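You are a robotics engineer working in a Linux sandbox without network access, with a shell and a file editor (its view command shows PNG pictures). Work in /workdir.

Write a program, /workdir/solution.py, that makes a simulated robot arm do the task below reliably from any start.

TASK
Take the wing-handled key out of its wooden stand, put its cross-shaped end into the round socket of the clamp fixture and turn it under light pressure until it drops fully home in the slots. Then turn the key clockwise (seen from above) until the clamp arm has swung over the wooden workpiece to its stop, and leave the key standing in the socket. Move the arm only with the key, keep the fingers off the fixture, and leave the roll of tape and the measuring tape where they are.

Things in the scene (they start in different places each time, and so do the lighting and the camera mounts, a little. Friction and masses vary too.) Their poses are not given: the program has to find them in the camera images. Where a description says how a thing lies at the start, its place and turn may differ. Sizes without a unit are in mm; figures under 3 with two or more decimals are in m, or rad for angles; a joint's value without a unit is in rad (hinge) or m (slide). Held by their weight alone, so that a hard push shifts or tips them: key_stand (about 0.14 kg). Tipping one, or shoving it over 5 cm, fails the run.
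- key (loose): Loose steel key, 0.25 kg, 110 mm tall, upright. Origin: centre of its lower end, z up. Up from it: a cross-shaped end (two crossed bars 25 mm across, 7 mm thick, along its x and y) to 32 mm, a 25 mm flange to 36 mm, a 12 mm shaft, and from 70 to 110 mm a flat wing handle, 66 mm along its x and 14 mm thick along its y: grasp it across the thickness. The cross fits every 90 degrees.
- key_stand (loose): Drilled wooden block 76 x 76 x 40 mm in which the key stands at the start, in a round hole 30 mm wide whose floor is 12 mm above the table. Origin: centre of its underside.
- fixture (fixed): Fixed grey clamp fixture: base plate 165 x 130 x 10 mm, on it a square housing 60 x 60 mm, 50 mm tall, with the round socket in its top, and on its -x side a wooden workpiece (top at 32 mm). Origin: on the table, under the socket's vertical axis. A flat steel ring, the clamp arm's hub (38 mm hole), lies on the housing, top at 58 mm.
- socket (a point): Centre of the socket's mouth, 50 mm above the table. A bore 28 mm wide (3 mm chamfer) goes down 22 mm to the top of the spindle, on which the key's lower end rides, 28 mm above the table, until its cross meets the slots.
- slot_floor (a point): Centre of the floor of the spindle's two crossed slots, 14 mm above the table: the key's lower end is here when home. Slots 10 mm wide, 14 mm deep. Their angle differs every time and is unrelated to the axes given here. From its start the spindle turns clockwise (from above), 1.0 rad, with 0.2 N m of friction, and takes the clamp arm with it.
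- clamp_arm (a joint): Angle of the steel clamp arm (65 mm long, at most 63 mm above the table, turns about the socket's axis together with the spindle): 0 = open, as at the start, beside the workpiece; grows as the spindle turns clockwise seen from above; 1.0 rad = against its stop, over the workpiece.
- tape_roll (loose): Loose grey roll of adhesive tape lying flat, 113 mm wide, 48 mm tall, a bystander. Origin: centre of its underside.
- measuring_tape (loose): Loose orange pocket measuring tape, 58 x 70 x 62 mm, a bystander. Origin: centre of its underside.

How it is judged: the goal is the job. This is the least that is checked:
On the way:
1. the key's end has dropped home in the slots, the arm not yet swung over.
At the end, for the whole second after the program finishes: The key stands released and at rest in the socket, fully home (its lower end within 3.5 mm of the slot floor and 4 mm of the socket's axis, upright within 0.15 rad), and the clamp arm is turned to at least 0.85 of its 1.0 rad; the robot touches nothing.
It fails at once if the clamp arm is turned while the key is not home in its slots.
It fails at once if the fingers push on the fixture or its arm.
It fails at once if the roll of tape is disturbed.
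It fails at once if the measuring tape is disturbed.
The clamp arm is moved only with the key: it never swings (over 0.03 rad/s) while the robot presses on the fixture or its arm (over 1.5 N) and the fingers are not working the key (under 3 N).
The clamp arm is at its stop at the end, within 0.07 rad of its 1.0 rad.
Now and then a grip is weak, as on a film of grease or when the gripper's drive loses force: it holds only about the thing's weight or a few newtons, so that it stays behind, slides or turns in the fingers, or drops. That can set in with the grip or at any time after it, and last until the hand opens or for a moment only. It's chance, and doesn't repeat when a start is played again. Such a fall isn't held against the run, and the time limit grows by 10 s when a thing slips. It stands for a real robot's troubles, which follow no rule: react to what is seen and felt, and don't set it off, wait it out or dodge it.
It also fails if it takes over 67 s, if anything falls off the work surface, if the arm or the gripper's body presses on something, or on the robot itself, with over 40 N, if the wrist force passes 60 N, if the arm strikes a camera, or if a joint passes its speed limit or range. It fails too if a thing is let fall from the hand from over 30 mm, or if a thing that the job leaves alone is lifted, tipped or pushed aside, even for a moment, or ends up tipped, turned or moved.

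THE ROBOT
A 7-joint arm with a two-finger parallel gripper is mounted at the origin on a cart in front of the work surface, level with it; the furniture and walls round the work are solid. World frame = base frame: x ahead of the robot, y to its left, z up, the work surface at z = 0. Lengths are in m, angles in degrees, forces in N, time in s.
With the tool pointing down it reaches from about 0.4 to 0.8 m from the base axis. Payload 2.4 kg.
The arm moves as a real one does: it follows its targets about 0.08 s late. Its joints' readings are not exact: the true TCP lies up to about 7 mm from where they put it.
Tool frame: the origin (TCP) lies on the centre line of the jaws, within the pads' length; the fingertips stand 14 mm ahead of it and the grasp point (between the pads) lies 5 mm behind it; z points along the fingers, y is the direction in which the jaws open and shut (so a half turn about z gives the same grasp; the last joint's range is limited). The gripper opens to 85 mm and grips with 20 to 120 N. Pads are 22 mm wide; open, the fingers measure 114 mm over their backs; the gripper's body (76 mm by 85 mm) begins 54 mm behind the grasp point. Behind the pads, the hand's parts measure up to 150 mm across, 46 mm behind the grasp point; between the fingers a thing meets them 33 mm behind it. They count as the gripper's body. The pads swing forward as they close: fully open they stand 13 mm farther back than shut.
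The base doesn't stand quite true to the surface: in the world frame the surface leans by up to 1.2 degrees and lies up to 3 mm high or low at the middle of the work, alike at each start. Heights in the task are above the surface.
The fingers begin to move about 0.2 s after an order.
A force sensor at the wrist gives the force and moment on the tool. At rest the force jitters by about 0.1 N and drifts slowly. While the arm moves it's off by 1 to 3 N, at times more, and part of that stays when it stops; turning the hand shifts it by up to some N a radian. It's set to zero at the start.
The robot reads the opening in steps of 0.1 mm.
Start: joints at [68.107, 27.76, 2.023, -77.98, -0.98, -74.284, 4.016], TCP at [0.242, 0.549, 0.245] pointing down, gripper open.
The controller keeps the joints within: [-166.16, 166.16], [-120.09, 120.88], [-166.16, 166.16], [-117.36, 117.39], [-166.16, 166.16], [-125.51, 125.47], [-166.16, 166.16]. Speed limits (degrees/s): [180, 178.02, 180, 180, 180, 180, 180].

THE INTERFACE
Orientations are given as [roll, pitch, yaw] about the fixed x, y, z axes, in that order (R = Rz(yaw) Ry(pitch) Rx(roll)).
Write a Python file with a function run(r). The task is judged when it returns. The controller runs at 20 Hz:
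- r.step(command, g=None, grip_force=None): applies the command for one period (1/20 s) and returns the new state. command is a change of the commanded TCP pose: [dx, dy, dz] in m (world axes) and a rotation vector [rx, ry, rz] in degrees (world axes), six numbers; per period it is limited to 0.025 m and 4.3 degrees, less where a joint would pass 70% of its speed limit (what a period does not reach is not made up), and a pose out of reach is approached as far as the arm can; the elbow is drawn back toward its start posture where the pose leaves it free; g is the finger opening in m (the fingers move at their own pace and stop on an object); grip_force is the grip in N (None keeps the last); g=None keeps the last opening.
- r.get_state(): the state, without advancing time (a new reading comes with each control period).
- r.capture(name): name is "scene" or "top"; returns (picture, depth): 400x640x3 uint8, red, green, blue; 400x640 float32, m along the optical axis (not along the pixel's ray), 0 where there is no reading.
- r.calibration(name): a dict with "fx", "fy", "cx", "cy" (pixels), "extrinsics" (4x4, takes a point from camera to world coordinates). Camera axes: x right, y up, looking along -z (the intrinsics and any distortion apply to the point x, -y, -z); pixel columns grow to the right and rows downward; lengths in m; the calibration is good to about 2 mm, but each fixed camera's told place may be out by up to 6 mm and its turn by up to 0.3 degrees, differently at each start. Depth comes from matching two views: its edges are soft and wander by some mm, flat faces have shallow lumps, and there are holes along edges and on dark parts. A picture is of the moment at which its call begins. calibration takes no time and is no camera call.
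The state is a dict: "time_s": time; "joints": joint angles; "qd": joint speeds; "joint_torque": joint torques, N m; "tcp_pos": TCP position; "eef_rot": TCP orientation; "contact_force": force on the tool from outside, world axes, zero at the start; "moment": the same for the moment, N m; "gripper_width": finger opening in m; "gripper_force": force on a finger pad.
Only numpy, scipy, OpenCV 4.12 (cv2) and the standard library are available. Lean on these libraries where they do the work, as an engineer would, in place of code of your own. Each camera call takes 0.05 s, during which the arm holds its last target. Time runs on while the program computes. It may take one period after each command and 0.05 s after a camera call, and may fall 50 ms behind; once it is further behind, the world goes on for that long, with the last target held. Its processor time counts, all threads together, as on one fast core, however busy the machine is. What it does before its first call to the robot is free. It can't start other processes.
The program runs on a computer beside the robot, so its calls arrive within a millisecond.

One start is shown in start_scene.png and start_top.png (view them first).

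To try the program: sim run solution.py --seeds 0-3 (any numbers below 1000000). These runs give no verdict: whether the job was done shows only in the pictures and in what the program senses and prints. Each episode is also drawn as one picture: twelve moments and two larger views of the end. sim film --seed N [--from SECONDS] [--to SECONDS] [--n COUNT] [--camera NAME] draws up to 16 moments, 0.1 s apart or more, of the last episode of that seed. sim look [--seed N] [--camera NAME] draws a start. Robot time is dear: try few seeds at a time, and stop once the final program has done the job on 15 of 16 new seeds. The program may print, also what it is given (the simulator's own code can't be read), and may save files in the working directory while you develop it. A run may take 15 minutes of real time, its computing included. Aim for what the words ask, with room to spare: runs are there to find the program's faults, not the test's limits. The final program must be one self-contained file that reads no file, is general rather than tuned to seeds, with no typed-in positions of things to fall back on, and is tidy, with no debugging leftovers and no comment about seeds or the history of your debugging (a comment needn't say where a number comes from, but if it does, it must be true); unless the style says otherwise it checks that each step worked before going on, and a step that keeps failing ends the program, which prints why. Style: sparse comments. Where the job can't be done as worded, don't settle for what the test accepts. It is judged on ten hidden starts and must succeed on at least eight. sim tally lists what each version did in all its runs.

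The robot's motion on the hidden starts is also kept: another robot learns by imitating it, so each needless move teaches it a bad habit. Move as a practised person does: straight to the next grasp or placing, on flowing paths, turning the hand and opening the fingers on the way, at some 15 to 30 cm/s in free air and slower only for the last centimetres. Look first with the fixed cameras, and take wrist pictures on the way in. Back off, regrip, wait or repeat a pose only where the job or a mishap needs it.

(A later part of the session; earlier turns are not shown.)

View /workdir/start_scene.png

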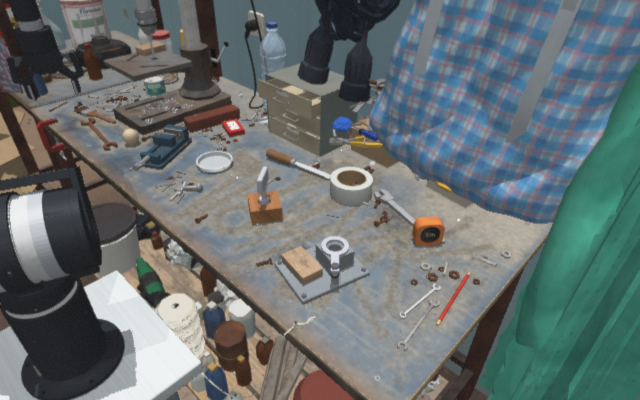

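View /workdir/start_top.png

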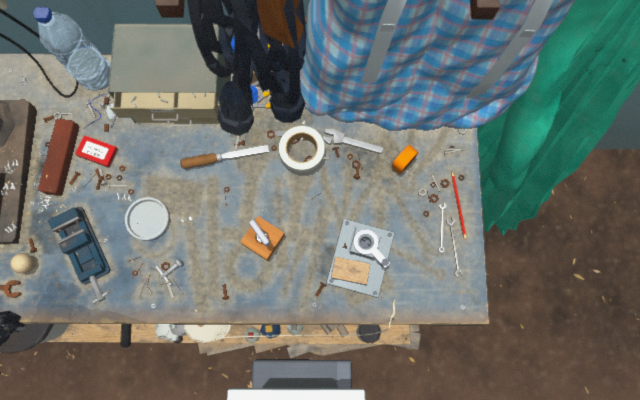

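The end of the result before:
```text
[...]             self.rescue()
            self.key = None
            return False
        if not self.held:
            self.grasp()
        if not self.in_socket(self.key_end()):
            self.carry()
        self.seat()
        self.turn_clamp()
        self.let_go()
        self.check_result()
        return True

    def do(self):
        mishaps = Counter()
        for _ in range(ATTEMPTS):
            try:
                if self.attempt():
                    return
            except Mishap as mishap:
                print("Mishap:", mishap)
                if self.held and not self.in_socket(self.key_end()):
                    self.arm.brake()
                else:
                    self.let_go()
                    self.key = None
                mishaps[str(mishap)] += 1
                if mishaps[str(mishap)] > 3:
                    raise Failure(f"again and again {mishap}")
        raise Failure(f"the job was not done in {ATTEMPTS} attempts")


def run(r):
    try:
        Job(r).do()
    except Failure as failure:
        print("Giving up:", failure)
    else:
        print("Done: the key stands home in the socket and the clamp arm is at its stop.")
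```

```bash
cd /workdir && wc -l solution.py && sed -n 1,520p solution.py
```

```bash
cd /workdir && sed -n 520,1000p solution.py
```

```text
1002 solution.py
"""Take the key from its stand, seat it in the clamp's socket and turn the clamp shut.

Units are m, rad, N and s. Poses are in the bench frame: the world frame levelled so that
the work surface is z = 0.
"""
import itertools
from collections import Counter, namedtuple

import cv2
import numpy as np
from scipy.optimize import least_squares
from scipy.spatial import cKDTree
from scipy.spatial.transform import Rotation as Rot

cv2.setNumThreads(1)

X, Y, UP = np.eye(3)
LEVEL = X + Y
AREA, CELL = np.array([[0.34, -0.42], [0.80, 0.42]]), 0.002

# The things
STAND_FLOOR, HUB_TOP, SPINDLE_TOP, SLOT_FLOOR = 0.012, 0.058, 0.028, 0.014
IN_BORE, HOME = 0.040, 0.0205  # the key's lower end is below these
ABOVE_THINGS = 0.068
KEY_LENGTH, KEY_WEIGHT, WING_THICKNESS = 0.110, 2.5, 0.014
CLAMP_TRAVEL = 1.0

# The robot; places on the hand are in the tool frame
DT = 0.05
SHOULDER, UPPER_ARM, FOREARM, WRIST = 0.268, 0.440, 0.407, -0.300
BODY_RADIUS, BODY_SPAN, BODY_LEDGE, SENSOR = 0.0372, (-0.148, -0.122), -0.1596, -0.165

# The way of working
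SPEED, TURN_SPEED, RAMP = 0.28, 1.2, 0.5
SEARCH_SPEED, CLAMP_SPEED = 0.5, 0.8
OPENING, GRIP_FORCE = 0.05, 70.0
GRASP_HEIGHT = 0.087  # of the TCP above the key's lower end
CARRY_HEIGHT, CLEAR_HEIGHT = 0.10, 0.18
WRIST_AT_SOCKET = np.radians([-40, 70])  # leaves the last joint room for both turns
TOUCH, PRESS, BUMP, STOP_TORQUE = 3.0, 7.0, 14.0, 0.48
SIDE_GIVE, DOWN_GIVE, TWIST_GIVE, MAX_LEAD = 9e-5, 3e-5, 0.015, 0.0012
TOLERATED = 0.02  # hazard of a move
ATTEMPTS = 8

# Holds on a lying key: where along it and how far above its axis the pads' lowest corner goes,
# the fingertips' lead on the TCP, and the opening before and after closing
Hold = namedtuple("Hold", "station height fingertips opening width")
WING_ENDS = Hold(0.09, -0.0065, 0.008, 0.085, 0.064)
WING_FACES = Hold(0.09, 0.004, 0.014, OPENING, WING_THICKNESS)
CROSS = Hold(0.018, -0.008, 0.014, OPENING, 0.025)


class Mishap(Exception):
    """A step did not work; the job can be taken up again from where the key is now."""


class Failure(Exception):
    """The job cannot go on."""


def turn_z(angle):
    return Rot.from_rotvec(angle * UP)


def wrap(angle):
    return (angle + np.pi) % (2 * np.pi) - np.pi


def azimuth(v):
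    return np.arctan2(v[..., 1], v[..., 0])


def heading(pose):
    return azimuth(pose.rot.apply(X))


def turning(a, b):
    return (b.rot * a.rot.inv()).magnitude()


def lean(pose):
    return np.arccos(np.clip(pose.rot.apply(UP)[2], -1, 1))


class Pose:
    def __init__(self, p=(0.0, 0.0, 0.0), rot=Rot.identity()):
        self.p, self.rot = np.array(p, float), rot

    def __mul__(self, other):
        return Pose(self.apply(other.p), self.rot * other.rot)

    def apply(self, points):
        return points @ self.rot.as_matrix().T + self.p

    def inv(self):
        return Pose(-self.rot.inv().apply(self.p), self.rot.inv())

    def moved(self, shift):
        return Pose(self.p + shift, self.rot)


WING = Pose(GRASP_HEIGHT * UP)
PINCH = Pose(GRASP_HEIGHT * UP, Rot.from_rotvec(np.pi * X))  # the key in the tool frame


# ---------------------------------------------------------------- seeing

def grid(lo, hi, cell, z=0.0):
    x, y = np.meshgrid(np.arange(lo[0], hi[0] + cell / 2, cell),
                       np.arange(lo[1], hi[1] + cell / 2, cell), indexing="ij")
    return np.stack([x, y, np.full_like(x, z)], -1)


def within(q, centre, half):
    return np.all(abs(q[..., :2] - centre) < half, -1)


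def in_area(q):
    return within(q, AREA.mean(0), (AREA[1] - AREA[0]) / 2)


class Camera:
    def __init__(self, r, name):
        self.r, self.name = r, name
        c = r.calibration(name)
        self.focal, self.centre = np.array([c["fx"], -c["fy"]]), np.array([c["cx"], c["cy"]])
        told = np.asarray(c["extrinsics"])
        self.pose = self.told = Pose(told[:3, 3], Rot.from_matrix(told[:3, :3]))
        self.shoot()
        rows, columns = self.depth.shape
        pixels = np.stack(np.meshgrid(np.arange(columns), np.arange(rows)), -1)
        self.rays = np.dstack([(pixels - self.centre) / self.focal, -np.ones((rows, columns))])
        self.level()

    def shoot(self):
        self.picture, self.depth = self.r.capture(self.name)

    def project(self, points):
        q = self.pose.inv().apply(points)
        return (self.centre + self.focal * q[..., :2] / -q[..., 2:]).astype(np.float32)

    def points(self, window=np.s_[:, :], mask=True):
        """Surface points, without those smeared over a depth edge."""
        depth = self.depth[window]
        if depth.size == 0:
            return np.zeros((0, 3))
        step = cv2.morphologyEx(depth, cv2.MORPH_GRADIENT, cv2.getStructuringElement(cv2.MORPH_CROSS, (3, 3)))
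        good = (depth > 0) & (step < 0.016) & mask
        return self.pose.apply(self.rays[window][good] * depth[good, None])

    def points_near(self, centre, radius):
        u, v = self.project(centre)
        half = 1.2 * radius * self.focal[0] / np.linalg.norm(centre - self.pose.p)
        points = self.points(tuple(slice(max(int(c - half), 0), max(int(c + half), 0)) for c in (v, u)))
        return points[np.linalg.norm(points - centre, axis=1) < radius]

    def grey_points(self):
        return self.points(mask=cv2.cvtColor(self.picture, cv2.COLOR_RGB2HSV)[..., 1] < 80)

    def level(self):
        """Correct the pose so that the work surface is seen at z = 0."""
        q = self.points()[::7]
        q = q[in_area(q) & (abs(q[:, 2]) < 0.03)]
        middle = np.r_[AREA.mean(0), 0.0]
        a = np.c_[(q - middle)[:, :2], np.ones(len(q))]
        plane = np.array([0.0, 0.0, np.median(q[:, 2])])
        for band in (0.012, 0.006, 0.004, 0.004):
            near = abs(a @ plane - q[:, 2]) < band
            plane = np.linalg.lstsq(a[near], q[near, 2], rcond=None)[0]
        surface = Pose(middle + plane[2] * UP, Rot.from_rotvec([plane[1], -plane[0], 0.0]))
        self.pose = Pose(middle) * surface.inv() * self.pose

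    def height_map(self):
        q = self.pose.apply(self.rays * self.depth[..., None])[self.depth > 0]
        q = q[in_area(q) & (q[:, 2] < 0.2)]
        heights = np.full(grid(*AREA, CELL).shape[:2], -1.0, np.float32)
        np.maximum.at(heights, tuple(np.round((q[:, :2] - AREA[0]) / CELL).astype(int).T), q[:, 2])
        heights = np.where(heights < -0.5, cv2.dilate(heights, np.ones((3, 3), np.uint8)), heights)
        return np.maximum(heights, 0.0)


def match_heights(heights, model, size, yaws):
    """Best place and turn of a height model in a height map."""
    cells = grid((-size, -size), (size, size), CELL)
    best = (np.inf, None)
    for yaw in yaws:
        template = model(Pose(rot=turn_z(-yaw)).apply(cells)).astype(np.float32)
        cost, _, (u, v), _ = cv2.minMaxLoc(cv2.matchTemplate(heights.astype(np.float32), template, cv2.TM_SQDIFF))
        if cost < best[0]:
            best = (cost, Pose(np.r_[AREA[0] + size + np.array([v, u]) * CELL, 0.0], turn_z(yaw)))
    return best[1]


def match_outline(cam, guess, z, inside, search, turns=(0.0,)):
    """Pose and contrast of a bright, level shape at height z; inside(q) is q's depth inside its outline."""
    cell, size = 0.0005, 0.037
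    offsets = grid((-size, -size), (size, size), cell)
    cells = grid(guess.p[:2] - size - search, guess.p[:2] + size + search, cell, z)
    view = cv2.remap(cam.picture.min(2).astype(np.float32), cam.project(cells), None, cv2.INTER_LINEAR)
    best = (None, -np.inf)
    for turn in turns:
        rot = turn_z(turn) * guess.rot
        d = inside(Pose(rot=rot.inv()).apply(offsets))
        edges = d * np.exp(-0.5 * (d / 0.0015) ** 2)
        edges /= np.where(edges > 0, edges[edges > 0].sum(), -edges[edges < 0].sum())
        _, contrast, _, (u, v) = cv2.minMaxLoc(cv2.matchTemplate(view, edges.astype(np.float32), cv2.TM_CCORR))
        if contrast > best[1]:
            best = (Pose(guess.p + (v * cell - search, u * cell - search, 0.0), rot), contrast)
    return best


def housing_heights(q):
    radius = np.hypot(q[..., 0], q[..., 1])
    return np.select([radius < 0.014, (radius > 0.019) & (radius < 0.029), within(q, 0, 0.030)],
                     [0.020, HUB_TOP, 0.050], 0.010)


def inside_hub(q):
    return 0.005 - abs(np.hypot(q[..., 0], q[..., 1]) - 0.024)


def inside_wing_top(q):
    return np.minimum(0.031 - abs(q[..., 0]), 0.0055 - abs(q[..., 1]))


def box_distance(q, z, half):
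    d = abs(q - z * UP) - half
    return np.linalg.norm(np.maximum(d, 0), axis=-1) + np.minimum(d.max(-1), 0)


def key_distance(q):
    """Signed distance of points in the key's frame from its surface."""
    radial = np.hypot(q[..., :1], q[..., 1:2]) * X + q * UP
    return np.min([box_distance(q, 0.016, (0.0125, 0.0035, 0.016)),
                   box_distance(q, 0.016, (0.0035, 0.0125, 0.016)),
                   box_distance(radial, 0.034, (0.0125, 1, 0.002)),
                   box_distance(radial, 0.053, (0.006, 1, 0.02)),
                   box_distance(q, 0.090, (0.030, 0.004, 0.017)) - 0.003], 0)


def thin(points, count):
    return points[::len(points) // count + 1]


def key_misfit(points, key, slides=(0.0,)):
    """How badly the points fit the key, for each slide of it along its axis."""
    d = key_distance(key.inv().apply(points) - np.reshape(slides, (-1, 1, 1)) * UP)
    return np.log1p((d / 0.002) ** 2).mean(1)


def fit_key(points, guess, spread):
    """Key pose that fits the points; spread is how far the guess may be out along and about its axes."""
    local = (guess * WING).inv().apply(thin(points, 300))

    def residuals(x):
        step = x * spread
        d = key_distance((local - step[:3]) @ Rot.from_rotvec(step[3:]).as_matrix() + WING.p) / 0.002
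        return np.r_[np.sign(d) * np.sqrt(np.log1p(d * d)), x]

    step = least_squares(residuals, np.zeros(6), method="lm", max_nfev=12, xtol=1e-3, ftol=1e-3).x * spread
    return guess * WING * Pose(step[:3], Rot.from_rotvec(step[3:])) * WING.inv()


def fit_key_height(points, key):
    """The misfit rises sharply only once the model is some 3 mm too low, so that knee gives the height."""
    slides = np.arange(-0.016, 0.0121, 0.001)
    knee = slides[np.argmin(key_misfit(thin(points, 300), key, slides) + 22 * slides)]
    return key * Pose((knee + 0.003) * UP)


def find_hub(cam, rough, search):
    hub, contrast = match_outline(cam, Pose(rough), HUB_TOP, inside_hub, search)
    if contrast < 10:
        raise Failure(f"the {cam.name} camera does not show the clamp's socket")
    return hub.p


def find_socket(top, heights):
    rough = match_heights(np.minimum(heights, 0.07), housing_heights, 0.05, np.radians(np.arange(0, 90, 15)))
    return find_hub(top, rough.p, 0.008)


def find_wing(cam, guess):
    points = cam.points_near(guess.apply(WING.p), 0.06)
    points = points[points[:, 2] > guess.p[2] + 0.04]
    if len(points) < 25:
        raise Failure(f"the {cam.name} camera does not show the key")
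    rough = fit_key(points, guess, np.array([0.01, 0.01, 1e-4, 1e-4, 1e-4, 0.1]))
    rough = Pose(np.r_[rough.p[:2], guess.p[2]], turn_z(heading(rough)))
    return match_outline(cam, rough, guess.p[2] + KEY_LENGTH - 0.001, inside_wing_top, 0.008,
                         np.radians(np.arange(-10, 11, 2.5)))[0]


def find_key_in_stand(top, heights):
    tall = np.select([heights > 0.135, heights > 0.095], [2.5, 1.0], 0.0)
    rough = match_heights(tall, lambda q: within(q, 0, (0.033, 0.008)), 0.046, np.radians(np.arange(0, 180, 12)))
    return find_wing(top, rough.moved(STAND_FLOOR * UP))


def find_loose_key(cams, scenery, least_lying):
    """The key, standing or lying, among what is seen beside the scenery; None if too little fits."""
    points = np.vstack([cam.grey_points() for cam in cams])
    points = points[in_area(points) & (points[:, 2] > 0.007) & (points[:, 2] < 0.15)]
    points = points[scenery.query(points, distance_upper_bound=0.01)[0] > 0.005]
    points = points[cKDTree(points).query_ball_point(points, 0.008, return_length=True) >= 6]
    standing = np.sum(points[:, 2] > 0.09) >= 15
    if standing:
        points = points[points[:, 2] > ABOVE_THINGS]
    if len(points) < (25 if standing else least_lying):
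        return None
    core = points[np.argmax(cKDTree(points).query_ball_point(points, 0.035, return_length=True))]
    points = points[np.linalg.norm(points - core, axis=1) < 0.10]
    view = core - cams[-1].pose.p
    view /= np.linalg.norm(view)
    if standing:
        top = np.percentile(points[:, 2], 94)
        face = points[points[:, 2] > top - 0.035].mean(0)
        guesses = [Pose((face + depth * view) * LEVEL + (top - KEY_LENGTH) * UP, turn_z(yaw))
                   for yaw in np.arange(6) * np.pi / 6 for depth in (0.007, 0.018)]
        spread = np.array([0.006, 0.01, 1e-4, 0.02, 0.02, 0.4])
    else:
        guesses = [Pose(points.mean(0) + 0.008 * view, Rot.from_euler("zxz", [roll, np.pi / 2, yaw])) * Pose(-0.075 * UP)
                   for yaw in np.arange(10) * np.pi / 5 for roll in (0.0, np.pi / 2)]
        spread = np.array([0.02, 0.02, 0.02, 0.3, 0.4, 0.2])

    def misfit(key):
        hidden = key_distance(key.inv().apply(points - 0.006 * view)) < 0
        return key_misfit(points, key)[0] + hidden.mean()

    key = fit_key(points, min((fit_key(points, guess, spread) for guess in guesses), key=misfit), spread)
    return key if misfit(key) < 1.3 else None


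def find_held_key(cam, hand, expected):
    """The key in or under the hand, which may have slid or tipped between the pads; None if it is not there."""
    points = cam.points_near(expected.apply(0.04 * UP), 0.09)
    q = hand.inv().apply(points)
    off_fingers = (q[:, 2] > 0.021) | ((abs(q[:, 0]) > 0.017) & (q[:, 2] > -0.022))
    points = points[(points[:, 2] > ABOVE_THINGS) & (abs(q[:, 1]) < 0.022) & off_fingers]
    if len(points) < 25:
        return None
    slides, few = np.arange(-0.036, 0.017, 0.004), thin(points, 120)
    starts = []
    for tip in [0.0] if expected.p[2] < IN_BORE else [0.0, -0.15, 0.15, -0.3, 0.3, -0.45, 0.45]:
        pose = expected * WING * Pose(rot=Rot.from_rotvec(tip * Y)) * WING.inv()
        misfits = key_misfit(few, pose, slides) + 10 * slides + 0.15 * abs(tip)
        starts.append((misfits.min(), pose * Pose((slides[np.argmin(misfits)] + 0.003) * UP)))
    spread = np.array([0.005, 0.003, 1e-4, 0.003, 0.06, 0.003])
    key = fit_key(points, starts[0][1], spread)
    best = min(starts, key=lambda start: start[0])
    if best is not starts[0]:
        tipped = fit_key(points, best[1], spread)
        if key_misfit(points, tipped)[0] < key_misfit(points, key)[0] - 0.04:
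            key = tipped
    return fit_key_height(points, key)


def clamp_direction(cam, socket):
    q = cam.points_near(socket + HUB_TOP * UP, 0.07) - socket
    q = q[(abs(q[:, 2] - HUB_TOP) < 0.007) & (np.hypot(q[:, 0], q[:, 1]) > 0.046)]
    return azimuth(np.median(q, 0)) if len(q) >= 8 else None


def hand_offset(cam, hand):
    """Shift from the given pose of the hand to where its round base is seen; None if it is not seen."""
    q = hand.inv().apply(cam.points_near(hand.apply(BODY_SPAN[0] * UP), 0.065))
    side = q[(q[:, 2] > BODY_SPAN[0]) & (q[:, 2] < BODY_SPAN[1]), :2]
    if len(side) < 80:
        return None
    fit = least_squares(lambda c: np.hypot(*(1000 * side - c).T) - 1000 * BODY_RADIUS, np.zeros(2),
                        loss="soft_l1", xtol=1e-3)
    centre = fit.x / 1000
    ledge = q[(abs(np.hypot(*(q[:, :2] - centre).T) - 0.0305) < 0.0035) & (abs(q[:, 2] - BODY_LEDGE) < 0.014), 2]
    if np.median(abs(fit.fun)) > 2.0:
        return None
    return hand.rot.apply(np.r_[centre, np.median(ledge) - BODY_LEDGE if len(ledge) >= 15 else 0.0])


# ---------------------------------------------------------------- moving

def posture(p, rot):
    """Reach from shoulder to wrist and the three wrist joints, roughly, for TCP poses with the elbow up."""
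    wrist = p + rot.apply(WRIST * UP) - SHOULDER * UP
    reach = np.linalg.norm(wrist, axis=-1)
    dip = np.arccos(np.clip((reach ** 2 + FOREARM ** 2 - UPPER_ARM ** 2) / (2 * reach * FOREARM), -1, 1))
    forearm = Rot.from_euler("ZY", np.stack([azimuth(wrist), np.arccos(wrist[..., 2] / reach) + dip], -1))
    return reach, (forearm.inv() * rot * turn_z(np.pi)).as_euler("ZYZ")


def hand_balls(opening):
    """Centres and radii of balls that cover the wrist and the hand."""
    pad = opening / 2
    balls = np.array([[0, side * y, z, radius] for side in (1, -1) for y, z, radius in (
        (0.0, WRIST, 0.080), (0.0, -0.21, 0.040), (0.0, -0.14, 0.045), (0.02, -0.10, 0.035), (0.02, -0.06, 0.028),
        (0.05, -0.08, 0.025), (pad + 0.014, -0.05, 0.024), (pad + 0.005, -0.022, 0.015), (pad + 0.005, -0.008, 0.011))])
    return balls[:, :3], balls[:, 3]


def hazard(scenery, start, end, opening=OPENING, bow=np.zeros(3)):
    """How far a stroke goes past the arm's comfortable range or into the scenery; 0 if it is safe."""
    share = np.linspace(0, 1, 13)[:, None]
    p = start.p + share * (end.p - start.p) + 4 * share * (1 - share) * bow
    rot = Rot.from_rotvec(share * (end.rot * start.rot.inv()).as_rotvec()) * start.rot
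    reach, joints = posture(p, rot)
    centres, radii = hand_balls(opening)
    balls = p[:, None] + centres @ rot.inv().as_matrix()
    room = np.minimum(scenery.query(balls, k=[4], distance_upper_bound=0.1)[0][..., 0], balls[..., 2])
    overs = (abs(reach - 0.625) - 0.185, 0.2 * (abs(joints) - np.radians([150, 118, 150])), 5 * (radii - room))
    return sum(np.maximum(over, 0).sum() for over in overs)


def slanted(hold, slants):
    """The hand's poses for a hold, leaning toward the wing, in a frame of the lying key whose y points up."""
    for slant, half in itertools.product(np.radians(slants), (0.0, np.pi)):
        along, across = np.array([[0, -np.cos(slant), -np.sin(slant)], [0, -np.sin(slant), np.cos(slant)]])
        to_corner = 0.011 if slant >= 0 else -0.011
        corner = np.array([0, hold.height, hold.station + to_corner * np.cos(2 * slant)])
        rot = Rot.from_matrix(np.c_[np.cross(X, along), X, along]) * turn_z(half)
        yield hold, Pose(corner - hold.fingertips * along - to_corner * across, rot)


def lying(wing, yaw, on_edge):
    """The key at rest on the bench, y up, with its wing's centre over the given point and its axis along yaw."""
    height, slope = (0.037, 0.27) if on_edge else (0.0083, -0.077)
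    rot = Rot.from_euler("xz", [np.pi / 2 - slope, yaw + np.pi / 2])
    return Pose(wing * LEVEL + height * UP, rot) * Pose(-0.09 * UP)


class Stroke:
    """A move with soft ends, straight but for its bow. Strokes that overlap in time add up to a flowing path."""

    def __init__(self, start, duration, shift, turn, bow):
        self.start, self.end = start, start + duration
        self.shift, self.turn, self.bow = shift, turn, bow

    def share(self, t):
        total = self.end - self.start
        ramp, t = min(RAMP, total / 2), min(max(t - self.start, 0.0), total)
        u = min(t, total - t)
        gone = u - ramp / 2 if u > ramp else (u - ramp / np.pi * np.sin(np.pi * u / ramp)) / 2
        return gone / (total - ramp) if t < total / 2 else 1 - gone / (total - ramp)

    def apply(self, pose, t):
        s = self.share(t)
        return Pose(pose.p + s * self.shift + 4 * s * (1 - s) * self.bow, Rot.from_rotvec(s * self.turn) * pose.rot)


class Arm:
    """Poses here are those that the joints' readings give."""

    def __init__(self, r, bench):
        self.r, self.bench = r, bench
        self.opening, self.clock = OPENING, 0.0
        self.read(r.get_state())
        self.target = self.pose
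        self.stop()

    def read(self, state):
        to_bench = self.bench.inv()
        self.pose = to_bench * Pose(state["tcp_pos"], Rot.from_euler("xyz", state["eef_rot"], degrees=True))
        self.force, self.moment = to_bench.rot.apply([state["contact_force"], state["moment"]])
        self.width, self.squeeze = state["gripper_width"], state["gripper_force"]

    def command(self, target):
        shift, turn = target.p - self.target.p, (target.rot * self.target.rot.inv()).as_rotvec()
        share = 1 / max(1.0, np.linalg.norm(shift) / 0.024, np.linalg.norm(turn) / np.radians(4.2))
        self.target = Pose(self.target.p + share * shift, Rot.from_rotvec(share * turn) * self.target.rot)
        shift, turn = self.bench.rot.apply(share * np.array([shift, turn]))
        self.read(self.r.step(np.r_[shift, np.degrees(turn)], self.opening, GRIP_FORCE))

    def stop(self):
        self.origin, self.strokes = self.target, []

    def nudge(self, target):
        self.command(target)
        self.stop()

    def planned(self, t=np.inf):
        pose = self.origin
        for stroke in self.strokes:
            pose = stroke.apply(pose, t)
        return pose

    def plan(self, goal, start=0.0, duration=None, bow=np.zeros(3)):
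        """Add a stroke from the end of the planned path to goal; returns the time at which it ends."""
        end = self.planned()
        shift, turn = goal.p - end.p, (goal.rot * end.rot.inv()).as_rotvec()
        if duration is None:
            duration = max(np.linalg.norm(shift) / SPEED, np.linalg.norm(turn) / TURN_SPEED) + RAMP
        self.strokes.append(Stroke(max(start, self.clock), duration, shift, turn, bow))
        return self.strokes[-1].end

    def advance(self, periods=1.0):
        self.clock += periods * DT
        self.command(self.planned(self.clock))

    def follow(self, check, until=None):
        """Go along the planned path up to the given time, or else to its end."""
        end = max(stroke.end for stroke in self.strokes) if until is None else until
        while self.clock < end - 1e-6:
            self.advance()
            check()
        if until is None:
            self.stop()

    def brake(self):
        if self.strokes:
            for periods in (0.8, 0.6, 0.4, 0.2):
                self.advance(periods)
        self.stop()

    def wait_for(self, done):
        for _ in range(20):
            if done():
                break
            self.advance()

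    def shoot(self, cam):
        """Take a picture on the move; the steps before and after make up for the period it takes."""
        self.advance(1.5)
```

```text
        self.advance(1.5)
        cam.shoot()
        self.clock += DT / 2


# ---------------------------------------------------------------- the job

class Job:
    def __init__(self, r):
        self.cams = self.top, self.scene = Camera(r, "top"), Camera(r, "scene")
        heights = self.top.height_map()
        self.socket = find_socket(self.top, heights)
        self.key = find_key_in_stand(self.top, heights)
        self.clamp_open = clamp_direction(self.top, self.socket)
        if self.clamp_open is None:
            raise Failure("the top camera does not show the clamp arm")
        self.tie_cameras()
        self.scenery = self.survey()
        benches = [cam.told * cam.pose.inv() for cam in self.cams]
        self.arm = Arm(r, Pose(np.mean([b.p for b in benches], 0), Rot.concatenate([b.rot for b in benches]).mean()))
        self.bias = np.zeros(3)  # from the hand's pose as read to its pose as seen
        self.grip, self.held, self.sightings = PINCH, False, 0
        self.tare = np.zeros(3)

    def tie_cameras(self):
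        """Shift and turn the scene camera so that it sees socket and key where the top camera does."""
        scene = self.scene
        scene.pose = scene.pose.moved(self.socket - find_hub(scene, self.socket, 0.022))
        turn = wrap(azimuth(self.key.p - self.socket) - azimuth(find_wing(scene, self.key).p - self.socket))
        scene.pose = Pose(self.socket, turn_z(np.clip(turn, -0.01, 0.01))) * Pose(-self.socket) * scene.pose

    def survey(self):
        """Everything on and over the bench except the key."""
        points = np.vstack([cam.points() for cam in self.cams])
        points = points[within(points, (0.62, 0.0), (0.28, 0.55)) & (points[:, 2] > 0.006) & (points[:, 2] < 0.7)]
        on_key = within(points, self.key.p[:2], 0.05) & (points[:, 2] > 0.045) & (points[:, 2] < 0.14)
        return cKDTree(points[~on_key], balanced_tree=False)

    # What is known of the hand and the key in it

    def hand(self):
        return self.arm.pose.moved(self.bias)

    def key_end(self):
        return self.hand().apply(self.grip.p)

    def skew(self):
        return (PINCH.inv() * self.grip).rot.as_rotvec()[1]

    def hand_for(self, key):
        return (key * self.grip.inv()).moved(-self.bias)

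    def in_socket(self, p):
        return p[2] < IN_BORE and np.hypot(*(p - self.socket)[:2]) < 0.02

    def load(self):
        """Force on the key from what it touches."""
        return self.arm.force - self.tare

    def twist(self):
        """Moment on the key about its lower end."""
        return self.arm.moment - np.cross(self.key_end() - self.hand().apply(SENSOR * UP), self.load())

    def clamp_angle(self):
        direction = clamp_direction(self.scene, self.socket)
        return None if direction is None else wrap(self.clamp_open - direction)

    def sight_hand(self, weight):
        offset = hand_offset(self.scene, self.hand())
        if offset is not None:
            self.bias = self.bias + weight * offset

    def sight_key(self):
        """Refine the grip from the last picture; returns whether the key has slipped in the fingers."""
        hand = self.hand()
        expected = hand * self.grip
        seen = find_held_key(self.scene, hand, expected)
        if seen is None:
            if self.arm.squeeze < 0.3 * GRIP_FORCE:
                self.held = False
                raise Mishap("the key is no longer in the hand")
            return False
        change = expected.inv() * seen
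        tip = change.rot.as_rotvec()[1]
        if expected.p[2] < IN_BORE:
            change, tip = Pose(change.p * UP), 0.0
        slipped = abs(change.p[2]) > 0.005 or abs(tip) > 0.09
        if slipped:
            self.sightings = 0
        weight = 1.0 if slipped else max(1 / (self.sightings + 1.25), 0.35)
        self.sightings += 1
        if abs(self.skew() + tip) < 0.07:
            tip = -self.skew()
        self.bias = self.bias + expected.rot.apply(weight * np.clip(change.p, -0.004, 0.004) * Y)
        self.grip = self.grip * Pose(weight * change.p * (X + UP), Rot.from_rotvec(weight * tip * Y))
        return slipped

    def watch_way(self):
        if np.linalg.norm(self.arm.force) > BUMP:
            self.arm.nudge(self.arm.pose)
            raise Mishap("the hand met something on its way")

    def watch_grip(self):
        if self.arm.width < 0.009:
            self.held = False
            raise Mishap("the key slipped out of the fingers")
        if self.arm.squeeze < 0.6 * GRIP_FORCE:
            self.sightings = 0

    def watch_carry(self):
        self.watch_grip()
        self.watch_way()

    # Moves in free air

    def cross_to(self, goal, start=0.0):
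        """Plan a stroke that bows toward or away from the robot only as far as it must."""
        end = self.arm.planned()
        outward = turn_z(azimuth(end.p + goal.p)).apply(X)
        best = (np.inf, None)
        for size in (0.0, 0.02, -0.02, 0.04, -0.04, 0.06, 0.08):
            if best[0] > 0.15 * abs(size):
                cost = hazard(self.scenery, end, goal, bow=size * outward) + 0.15 * abs(size)
                best = min(best, (cost, size))
        return self.arm.plan(goal, start, bow=best[1] * outward)

    def wrist_excess(self, rot):
        """How far the key must be turned from rot to leave the last joint room at the socket."""
        hand = self.hand_for(Pose(self.socket, rot))
        joint = posture(hand.p, hand.rot)[1][2]
        return joint - np.clip(joint, *WRIST_AT_SOCKET)

    def close_on(self, width):
        arm = self.arm
        arm.opening, widths = 0.0, []
        while arm.squeeze < 0.5 * GRIP_FORCE and len(widths) < 20:
            arm.advance()
            widths.append(arm.width)
            if len(widths) > 7 and widths[-2] - widths[-1] < 0.0003:
                break
        if abs(arm.width - width) > 0.004:
            raise Mishap("the fingers did not close on the key")
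        if arm.squeeze < 0.2 * GRIP_FORCE:
            raise Mishap("the grip is weak")

    def grasp(self):
        arm = self.arm
        self.grip, self.sightings, arm.opening = PINCH, 0, OPENING
        place = self.key.apply(WING.p) - WING.p
        if self.in_socket(place):
            place = self.socket + (SLOT_FLOOR if place[2] < HOME else SPINDLE_TOP) * UP

        def effort(key):
            hand = self.hand_for(key.moved(0.075 * UP))
            return (turning(arm.target, hand) + 1.5 * abs(self.wrist_excess(key.rot))
                    + 10 * hazard(self.scenery, arm.target, hand))

        key = min((Pose(place, turn_z(heading(self.key) + half)) for half in (0.0, np.pi)), key=effort)
        above = self.cross_to(self.hand_for(key.moved(0.075 * UP)))
        down = arm.plan(self.hand_for(key), above - 0.3, 0.95)
        for moment, weight in ((above - 0.6, 1.0), (above - 0.35, 0.5), (above - 0.1, 0.4)):
            arm.follow(self.watch_way, moment)
            arm.shoot(self.scene)
            self.sight_hand(weight)
            arm.plan(self.hand_for(key), duration=0.45)
        arm.follow(self.watch_way, down - 0.2)
        arm.opening = 0.0
        arm.follow(self.watch_way)
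        self.tare = arm.force - KEY_WEIGHT * UP
        self.close_on(WING_THICKNESS)
        self.held = True

    def carry(self):
        """Lift the key, bring it over the socket and down to the hub, checking the grip on the way."""
        arm = self.arm
        rot = turn_z(heading(self.hand() * self.grip))
        rot = turn_z(self.wrist_excess(rot)) * rot
        mouth = Pose(self.socket + (HUB_TOP + 0.002) * UP, rot)
        lifted = arm.plan(arm.target.moved((CARRY_HEIGHT - self.key_end()[2]) * UP))
        above = self.cross_to(self.hand_for(Pose(self.socket + CARRY_HEIGHT * UP, rot)), lifted - 0.35)
        forces = []

        def watch():
            self.watch_carry()
            forces.append(arm.force)

        down = None
        for moment in (above - 0.5, above - 0.25, above):
            arm.follow(watch, max(moment, lifted - 0.1))
            arm.shoot(self.scene)
            if down is None:
                self.sight_hand(0.7)
            slipped = self.sight_key()
            if down is None:
                arm.plan(self.hand_for(mouth.moved(0.04 * UP)), duration=0.5)
                down = arm.plan(self.hand_for(mouth), max(above - 0.25, arm.clock + 0.2), 0.85)
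            else:
                down = max(down, arm.plan(self.hand_for(mouth), duration=0.7 if slipped else 0.45) + 0.15)
        arm.follow(watch, down - 0.15)
        arm.stop()
        self.tare = np.median(forces[-8:], 0)

    def let_go(self):
        arm = self.arm
        arm.brake()
        arm.opening, self.held = max(arm.opening, OPENING, min(arm.width + 0.02, 0.085)), False
        loose = min(arm.width + 0.012, arm.opening - 0.002)
        arm.wait_for(lambda: arm.width > loose)
        if self.hand().p[2] < CLEAR_HEIGHT:
            arm.plan(arm.target.moved((CLEAR_HEIGHT - self.hand().p[2]) * UP))
            arm.follow(lambda: None)

    # Moves in contact

    def press(self, speed, turn=None, slide=None):
        """One period of bearing down lightly on the key, giving way sideways and about its axis unless told to move."""
        arm, load = self.arm, self.load()
        if slide is None:
            side = np.hypot(*load[:2]) + 1e-9
            slide = load * LEVEL * SIDE_GIVE * np.clip(side - 0.8, 0, 12) / side
        if turn is None:
            torque = self.twist()[2]
            turn = TWIST_GIVE * (torque - np.clip(torque, -0.04, 0.04))
        rise = -speed * DT
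        if load[2] > TOUCH:
            rise = max(DOWN_GIVE * (load[2] - PRESS), arm.pose.p[2] - MAX_LEAD - arm.target.p[2])
        pivot = arm.target.apply(self.grip.p)
        arm.nudge(Pose(pivot + slide + rise * UP, turn_z(turn)) * Pose(-pivot) * arm.target)
        self.watch_grip()
        if self.hand().p[2] < SLOT_FLOOR + GRASP_HEIGHT - 0.011:
            raise Mishap("the fingers slid down the key")
        if np.linalg.norm(self.load()) > 2.5 * BUMP:
            arm.nudge(arm.pose)

    def lower(self):
        """Lower the key until it stands on something."""
        heights = []
        for _ in range(120):
            z = self.key_end()[2]
            floor = SPINDLE_TOP if z > SPINDLE_TOP - 0.004 else SLOT_FLOOR
            self.press(np.clip(3 * (z - floor), 0.012, 0.024))
            heights = heights + [self.key_end()[2]] if self.load()[2] > TOUCH else []
            if len(heights) >= 3 and heights[-3] - heights[-1] < 0.0002:
                return
        raise Mishap("the key did not come to stand")

    def slide_in(self):
        """The key stands on the socket's rim: slide it away from the point on which it bears."""
        contact = np.zeros(3)
        for _ in range(60):
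            load = self.load()
            if load[2] > TOUCH:
                contact = 0.6 * contact + 0.4 * np.cross(UP, self.twist()) / load[2]
                slide = -0.008 * DT * contact / max(np.linalg.norm(contact), 0.003)
            else:
                slide = None
            self.press(0.012, slide=slide)
            if self.key_end()[2] < IN_BORE + 0.003:
                return
            if np.hypot(*load[:2]) > BUMP:
                break
        raise Mishap("the key did not enter the socket")

    def find_slots(self):
        """Turn anticlockwise, against the spindle's stop, so that the clamp cannot move before the key is home."""
        start, heights = heading(self.arm.pose), [self.key_end()[2]]
        for _ in range(110):
            riding = self.load()[2] > TOUCH and self.twist()[2] > -0.12
            self.press(0.015, SEARCH_SPEED * DT if riding else None)
            heights.append(self.key_end()[2])
            if heights[-12:][0] - heights[-1] > 0.002:
                return
            if wrap(heading(self.arm.pose) - start) > np.radians(105):
                break
        raise Mishap("the key found no slots")

    def seat(self):
        home = HOME
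        for _ in range(5):
            self.lower()
            self.scene.shoot()
            if self.sight_key():
                raise Mishap("the key slid in the fingers")
            if self.key_end()[2] > IN_BORE:
                self.slide_in()
            elif abs(self.skew()) > 0.1:
                raise Mishap("the key is askew in the fingers")
            elif self.key_end()[2] > home:
                if self.key_end()[2] > SPINDLE_TOP - 0.004:
                    home = max(self.key_end()[2] - 0.010, SLOT_FLOOR + 0.003)
                self.find_slots()
            else:
                return
        raise Mishap("the key did not drop home")

    def turn_clamp(self):
        arm = self.arm
        travel = CLAMP_TRAVEL - max(self.clamp_angle() or 0.0, 0.0)
        if travel > 0.85 * CLAMP_TRAVEL:
            travel = CLAMP_TRAVEL
        start, play, turned = heading(arm.pose), 0.0, 0.0
        for i in itertools.count():
            to_go = travel + play - turned
            self.press(0.005, -DT * min(0.2 + 0.15 * i, np.clip(4.0 * to_go, 0.2, CLAMP_SPEED)))
            turned = wrap(start - heading(arm.pose))
            torque = self.twist()[2]
            if torque < 0.12 and turned < 0.3:
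                play = turned
            if arm.width > WING_THICKNESS + 0.003:
                raise Mishap("the key turned in the fingers")
            if torque > (STOP_TORQUE if to_go < 0.25 else 1.6 * STOP_TORQUE):
                break
            if turned > CLAMP_TRAVEL + 0.5 or i > 150:
                raise Mishap("the clamp arm's stop was not felt")
        arm.opening = OPENING
        for _ in range(3):
            self.press(0.0)

    def check_result(self):
        self.look_for_key()
        if not self.in_socket(self.key.apply(WING.p) - WING.p) or self.key.p[2] > HOME:
            raise Mishap("the key does not stand home in the socket")
        angle = self.clamp_angle()
        if angle is not None and angle < CLAMP_TRAVEL - 0.3:
            raise Mishap("the clamp arm is not at its stop")

    # After a mishap

    def look(self, least_lying):
        for cam in self.cams:
            cam.shoot()
        if lean(self.hand()) > 2.7:
            self.sight_hand(0.7)
        return find_loose_key(self.cams, self.scenery, least_lying)

    def look_for_key(self):
        arm = self.arm
        self.key = self.look(450)
        for _ in range(3):  # a fallen key may still be moving
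            if self.key is None or self.in_socket(self.key.p):
                break
            before, self.key = self.key, self.look(450)
            if self.key is not None and np.linalg.norm(self.key.apply(WING.p) - before.apply(WING.p)) < 0.008:
                break
        if self.key is None:
            aside = turn_z(azimuth(arm.target.p) + 0.5)
            self.cross_to(Pose(aside.apply([0.5, 0.0, 0.22]), turn_z(0.5) * arm.target.rot))
            arm.follow(self.watch_way)
            self.key = self.look(60)
        if self.key is None:
            raise Failure("the key is nowhere to be seen")

    def free_spot(self, near, room):
        spots = grid(*AREA, 0.02).reshape(-1, 3)
        free = self.scenery.query(spots + 0.035 * UP, k=[30], distance_upper_bound=room)[0][:, 0]
        handy = (abs(np.hypot(spots[:, 0], spots[:, 1]) - 0.53) < 0.06) & (spots[:, 0] > AREA[0, 0] + room)
        cost = np.linalg.norm(spots - near * LEVEL, axis=1) + 20 * np.maximum(room - free, 0) + ~handy
        return spots[np.argmin(cost)]

    def plan_shift(self, key, holds, places):
        """The handiest safe hold and hand poses that bring a lying key to one of the places; None if none is safe."""
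        def danger(hold, *poses):
            return sum(hazard(self.scenery, a, b, hold.opening) for a, b in zip(poses, poses[1:]))

        options = []
        for hold, hand in holds:
            pick = key * hand
            raised = Pose(pick.p * LEVEL + 0.16 * UP, pick.rot)
            way_there, way_in = danger(hold, self.hand(), raised), danger(hold, raised, pick)
            for place in places if way_in < TOLERATED else ():
                put = place * hand
                over = Pose(put.p * LEVEL + 0.165 * UP, put.rot)
                risk = way_in + danger(hold, raised, over, put)
                effort = turning(self.hand(), pick) + turning(pick, put) + 2 * put.rot.apply(UP)[2]
                if risk < TOLERATED:
                    poses = [pose.moved(-self.bias) for pose in (raised, pick, over, put)]
                    options.append((100 * risk + 20 * way_there + effort, (hold, *poses)))
        return min(options, key=lambda option: option[0])[1] if options else None

    def plan_rescue(self):
        """Stand the key up, or else lay it where a slanted hand has room to do so."""
        quarters = max(range(4), key=lambda n: (self.key.rot * turn_z(n * np.pi / 2)).apply(Y)[2])
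        key, on_edge = self.key * Pose(rot=turn_z(quarters * np.pi / 2)), quarters % 2 == 1
        at_rest = lying(key.apply(0.09 * UP), azimuth(key.rot.apply(UP)), on_edge)
        wing, yaws = WING_FACES if on_edge else WING_ENDS, np.arange(12) * np.pi / 6
        holds, plan = list(slanted(CROSS, (0, -25, 25))), None
        if turning(key, at_rest) < 0.15 and abs((key.p - at_rest.p)[2]) < 0.007:
            key, spot = at_rest, self.free_spot(key.p, 0.075)
            plan = self.plan_shift(key, slanted(wing, (45, 30, 20)), [Pose(spot, turn_z(yaw)) for yaw in yaws])
            holds += slanted(wing, (0, -25))
        if plan is None:
            spot = self.free_spot(key.p, 0.11)
            places = [lying(spot + turn_z(yaw).apply(0.03 * X), yaw, on_edge) for yaw in yaws]
            roomy = [place for place in places if any(
                hazard(self.scenery, (place * hand).moved(0.1 * UP), place * hand, wing.opening) < TOLERATED / 4
                for _, hand in slanted(wing, [35]))]
            plan = self.plan_shift(key, holds, roomy)
        if plan is None:
            raise Failure("the key lies where the hand cannot take it")
        return plan

    def feel_down(self, depth, check):
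        """Go down slowly by depth at most; returns whether something was touched."""
        arm, free = self.arm, self.arm.force[2]
        for _ in range(round(depth / 0.0008)):
            arm.nudge(arm.target.moved(-0.0008 * UP))
            if arm.force[2] > free + TOUCH + 1:
                arm.nudge(arm.pose)
                return True
            check()
        return False

    def rescue(self):
        arm = self.arm
        hold, raised, pick, over, put = self.plan_rescue()
        arm.opening = hold.opening
        arm.plan(pick.moved(0.012 * UP), arm.plan(raised) - 0.25, 1.6)
        arm.follow(self.watch_way)
        if self.feel_down(0.012, self.watch_way):
            raise Mishap("a finger came down on something")
        self.close_on(hold.width)
        width = arm.width

        def watch():
            self.watch_way()
            if arm.width < width - 0.006:
                raise Mishap("the key slipped out of the fingers")

        swung = arm.plan(over, arm.plan(raised) - 0.4)
        arm.plan(put.moved(0.01 * UP), swung - 0.2, 1.2)
        arm.follow(watch)
        if not self.feel_down(0.03, watch):
            raise Mishap("the key did not come down on the bench")
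        arm.opening = hold.opening
        arm.wait_for(lambda: arm.width > width + 0.012)
        clear = arm.target * Pose(-0.04 * UP)
        arm.plan(Pose(clear.p * LEVEL + (CLEAR_HEIGHT + 0.03) * UP, clear.rot))
        arm.follow(self.watch_way)

    def attempt(self):
        """Take the job up from where the key is; returns whether it is done."""
        if self.key is None:
            self.look_for_key()
        if lean(self.key) > 0.5:
            self.rescue()
            self.key = None
            return False
        if not self.held:
            self.grasp()
        if not self.in_socket(self.key_end()):
            self.carry()
        self.seat()
        self.turn_clamp()
        self.let_go()
        self.check_result()
        return True

    def do(self):
        mishaps = Counter()
        for _ in range(ATTEMPTS):
            try:
                if self.attempt():
                    return
            except Mishap as mishap:
                print("Mishap:", mishap)
                if self.held and not self.in_socket(self.key_end()):
                    self.arm.brake()
                else:
                    self.let_go()
                    self.key = None
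                mishaps[str(mishap)] += 1
                if mishaps[str(mishap)] > 3:
                    raise Failure(f"again and again {mishap}")
        raise Failure(f"the job was not done in {ATTEMPTS} attempts")


def run(r):
    try:
        Job(r).do()
    except Failure as failure:
        print("Giving up:", failure)
```

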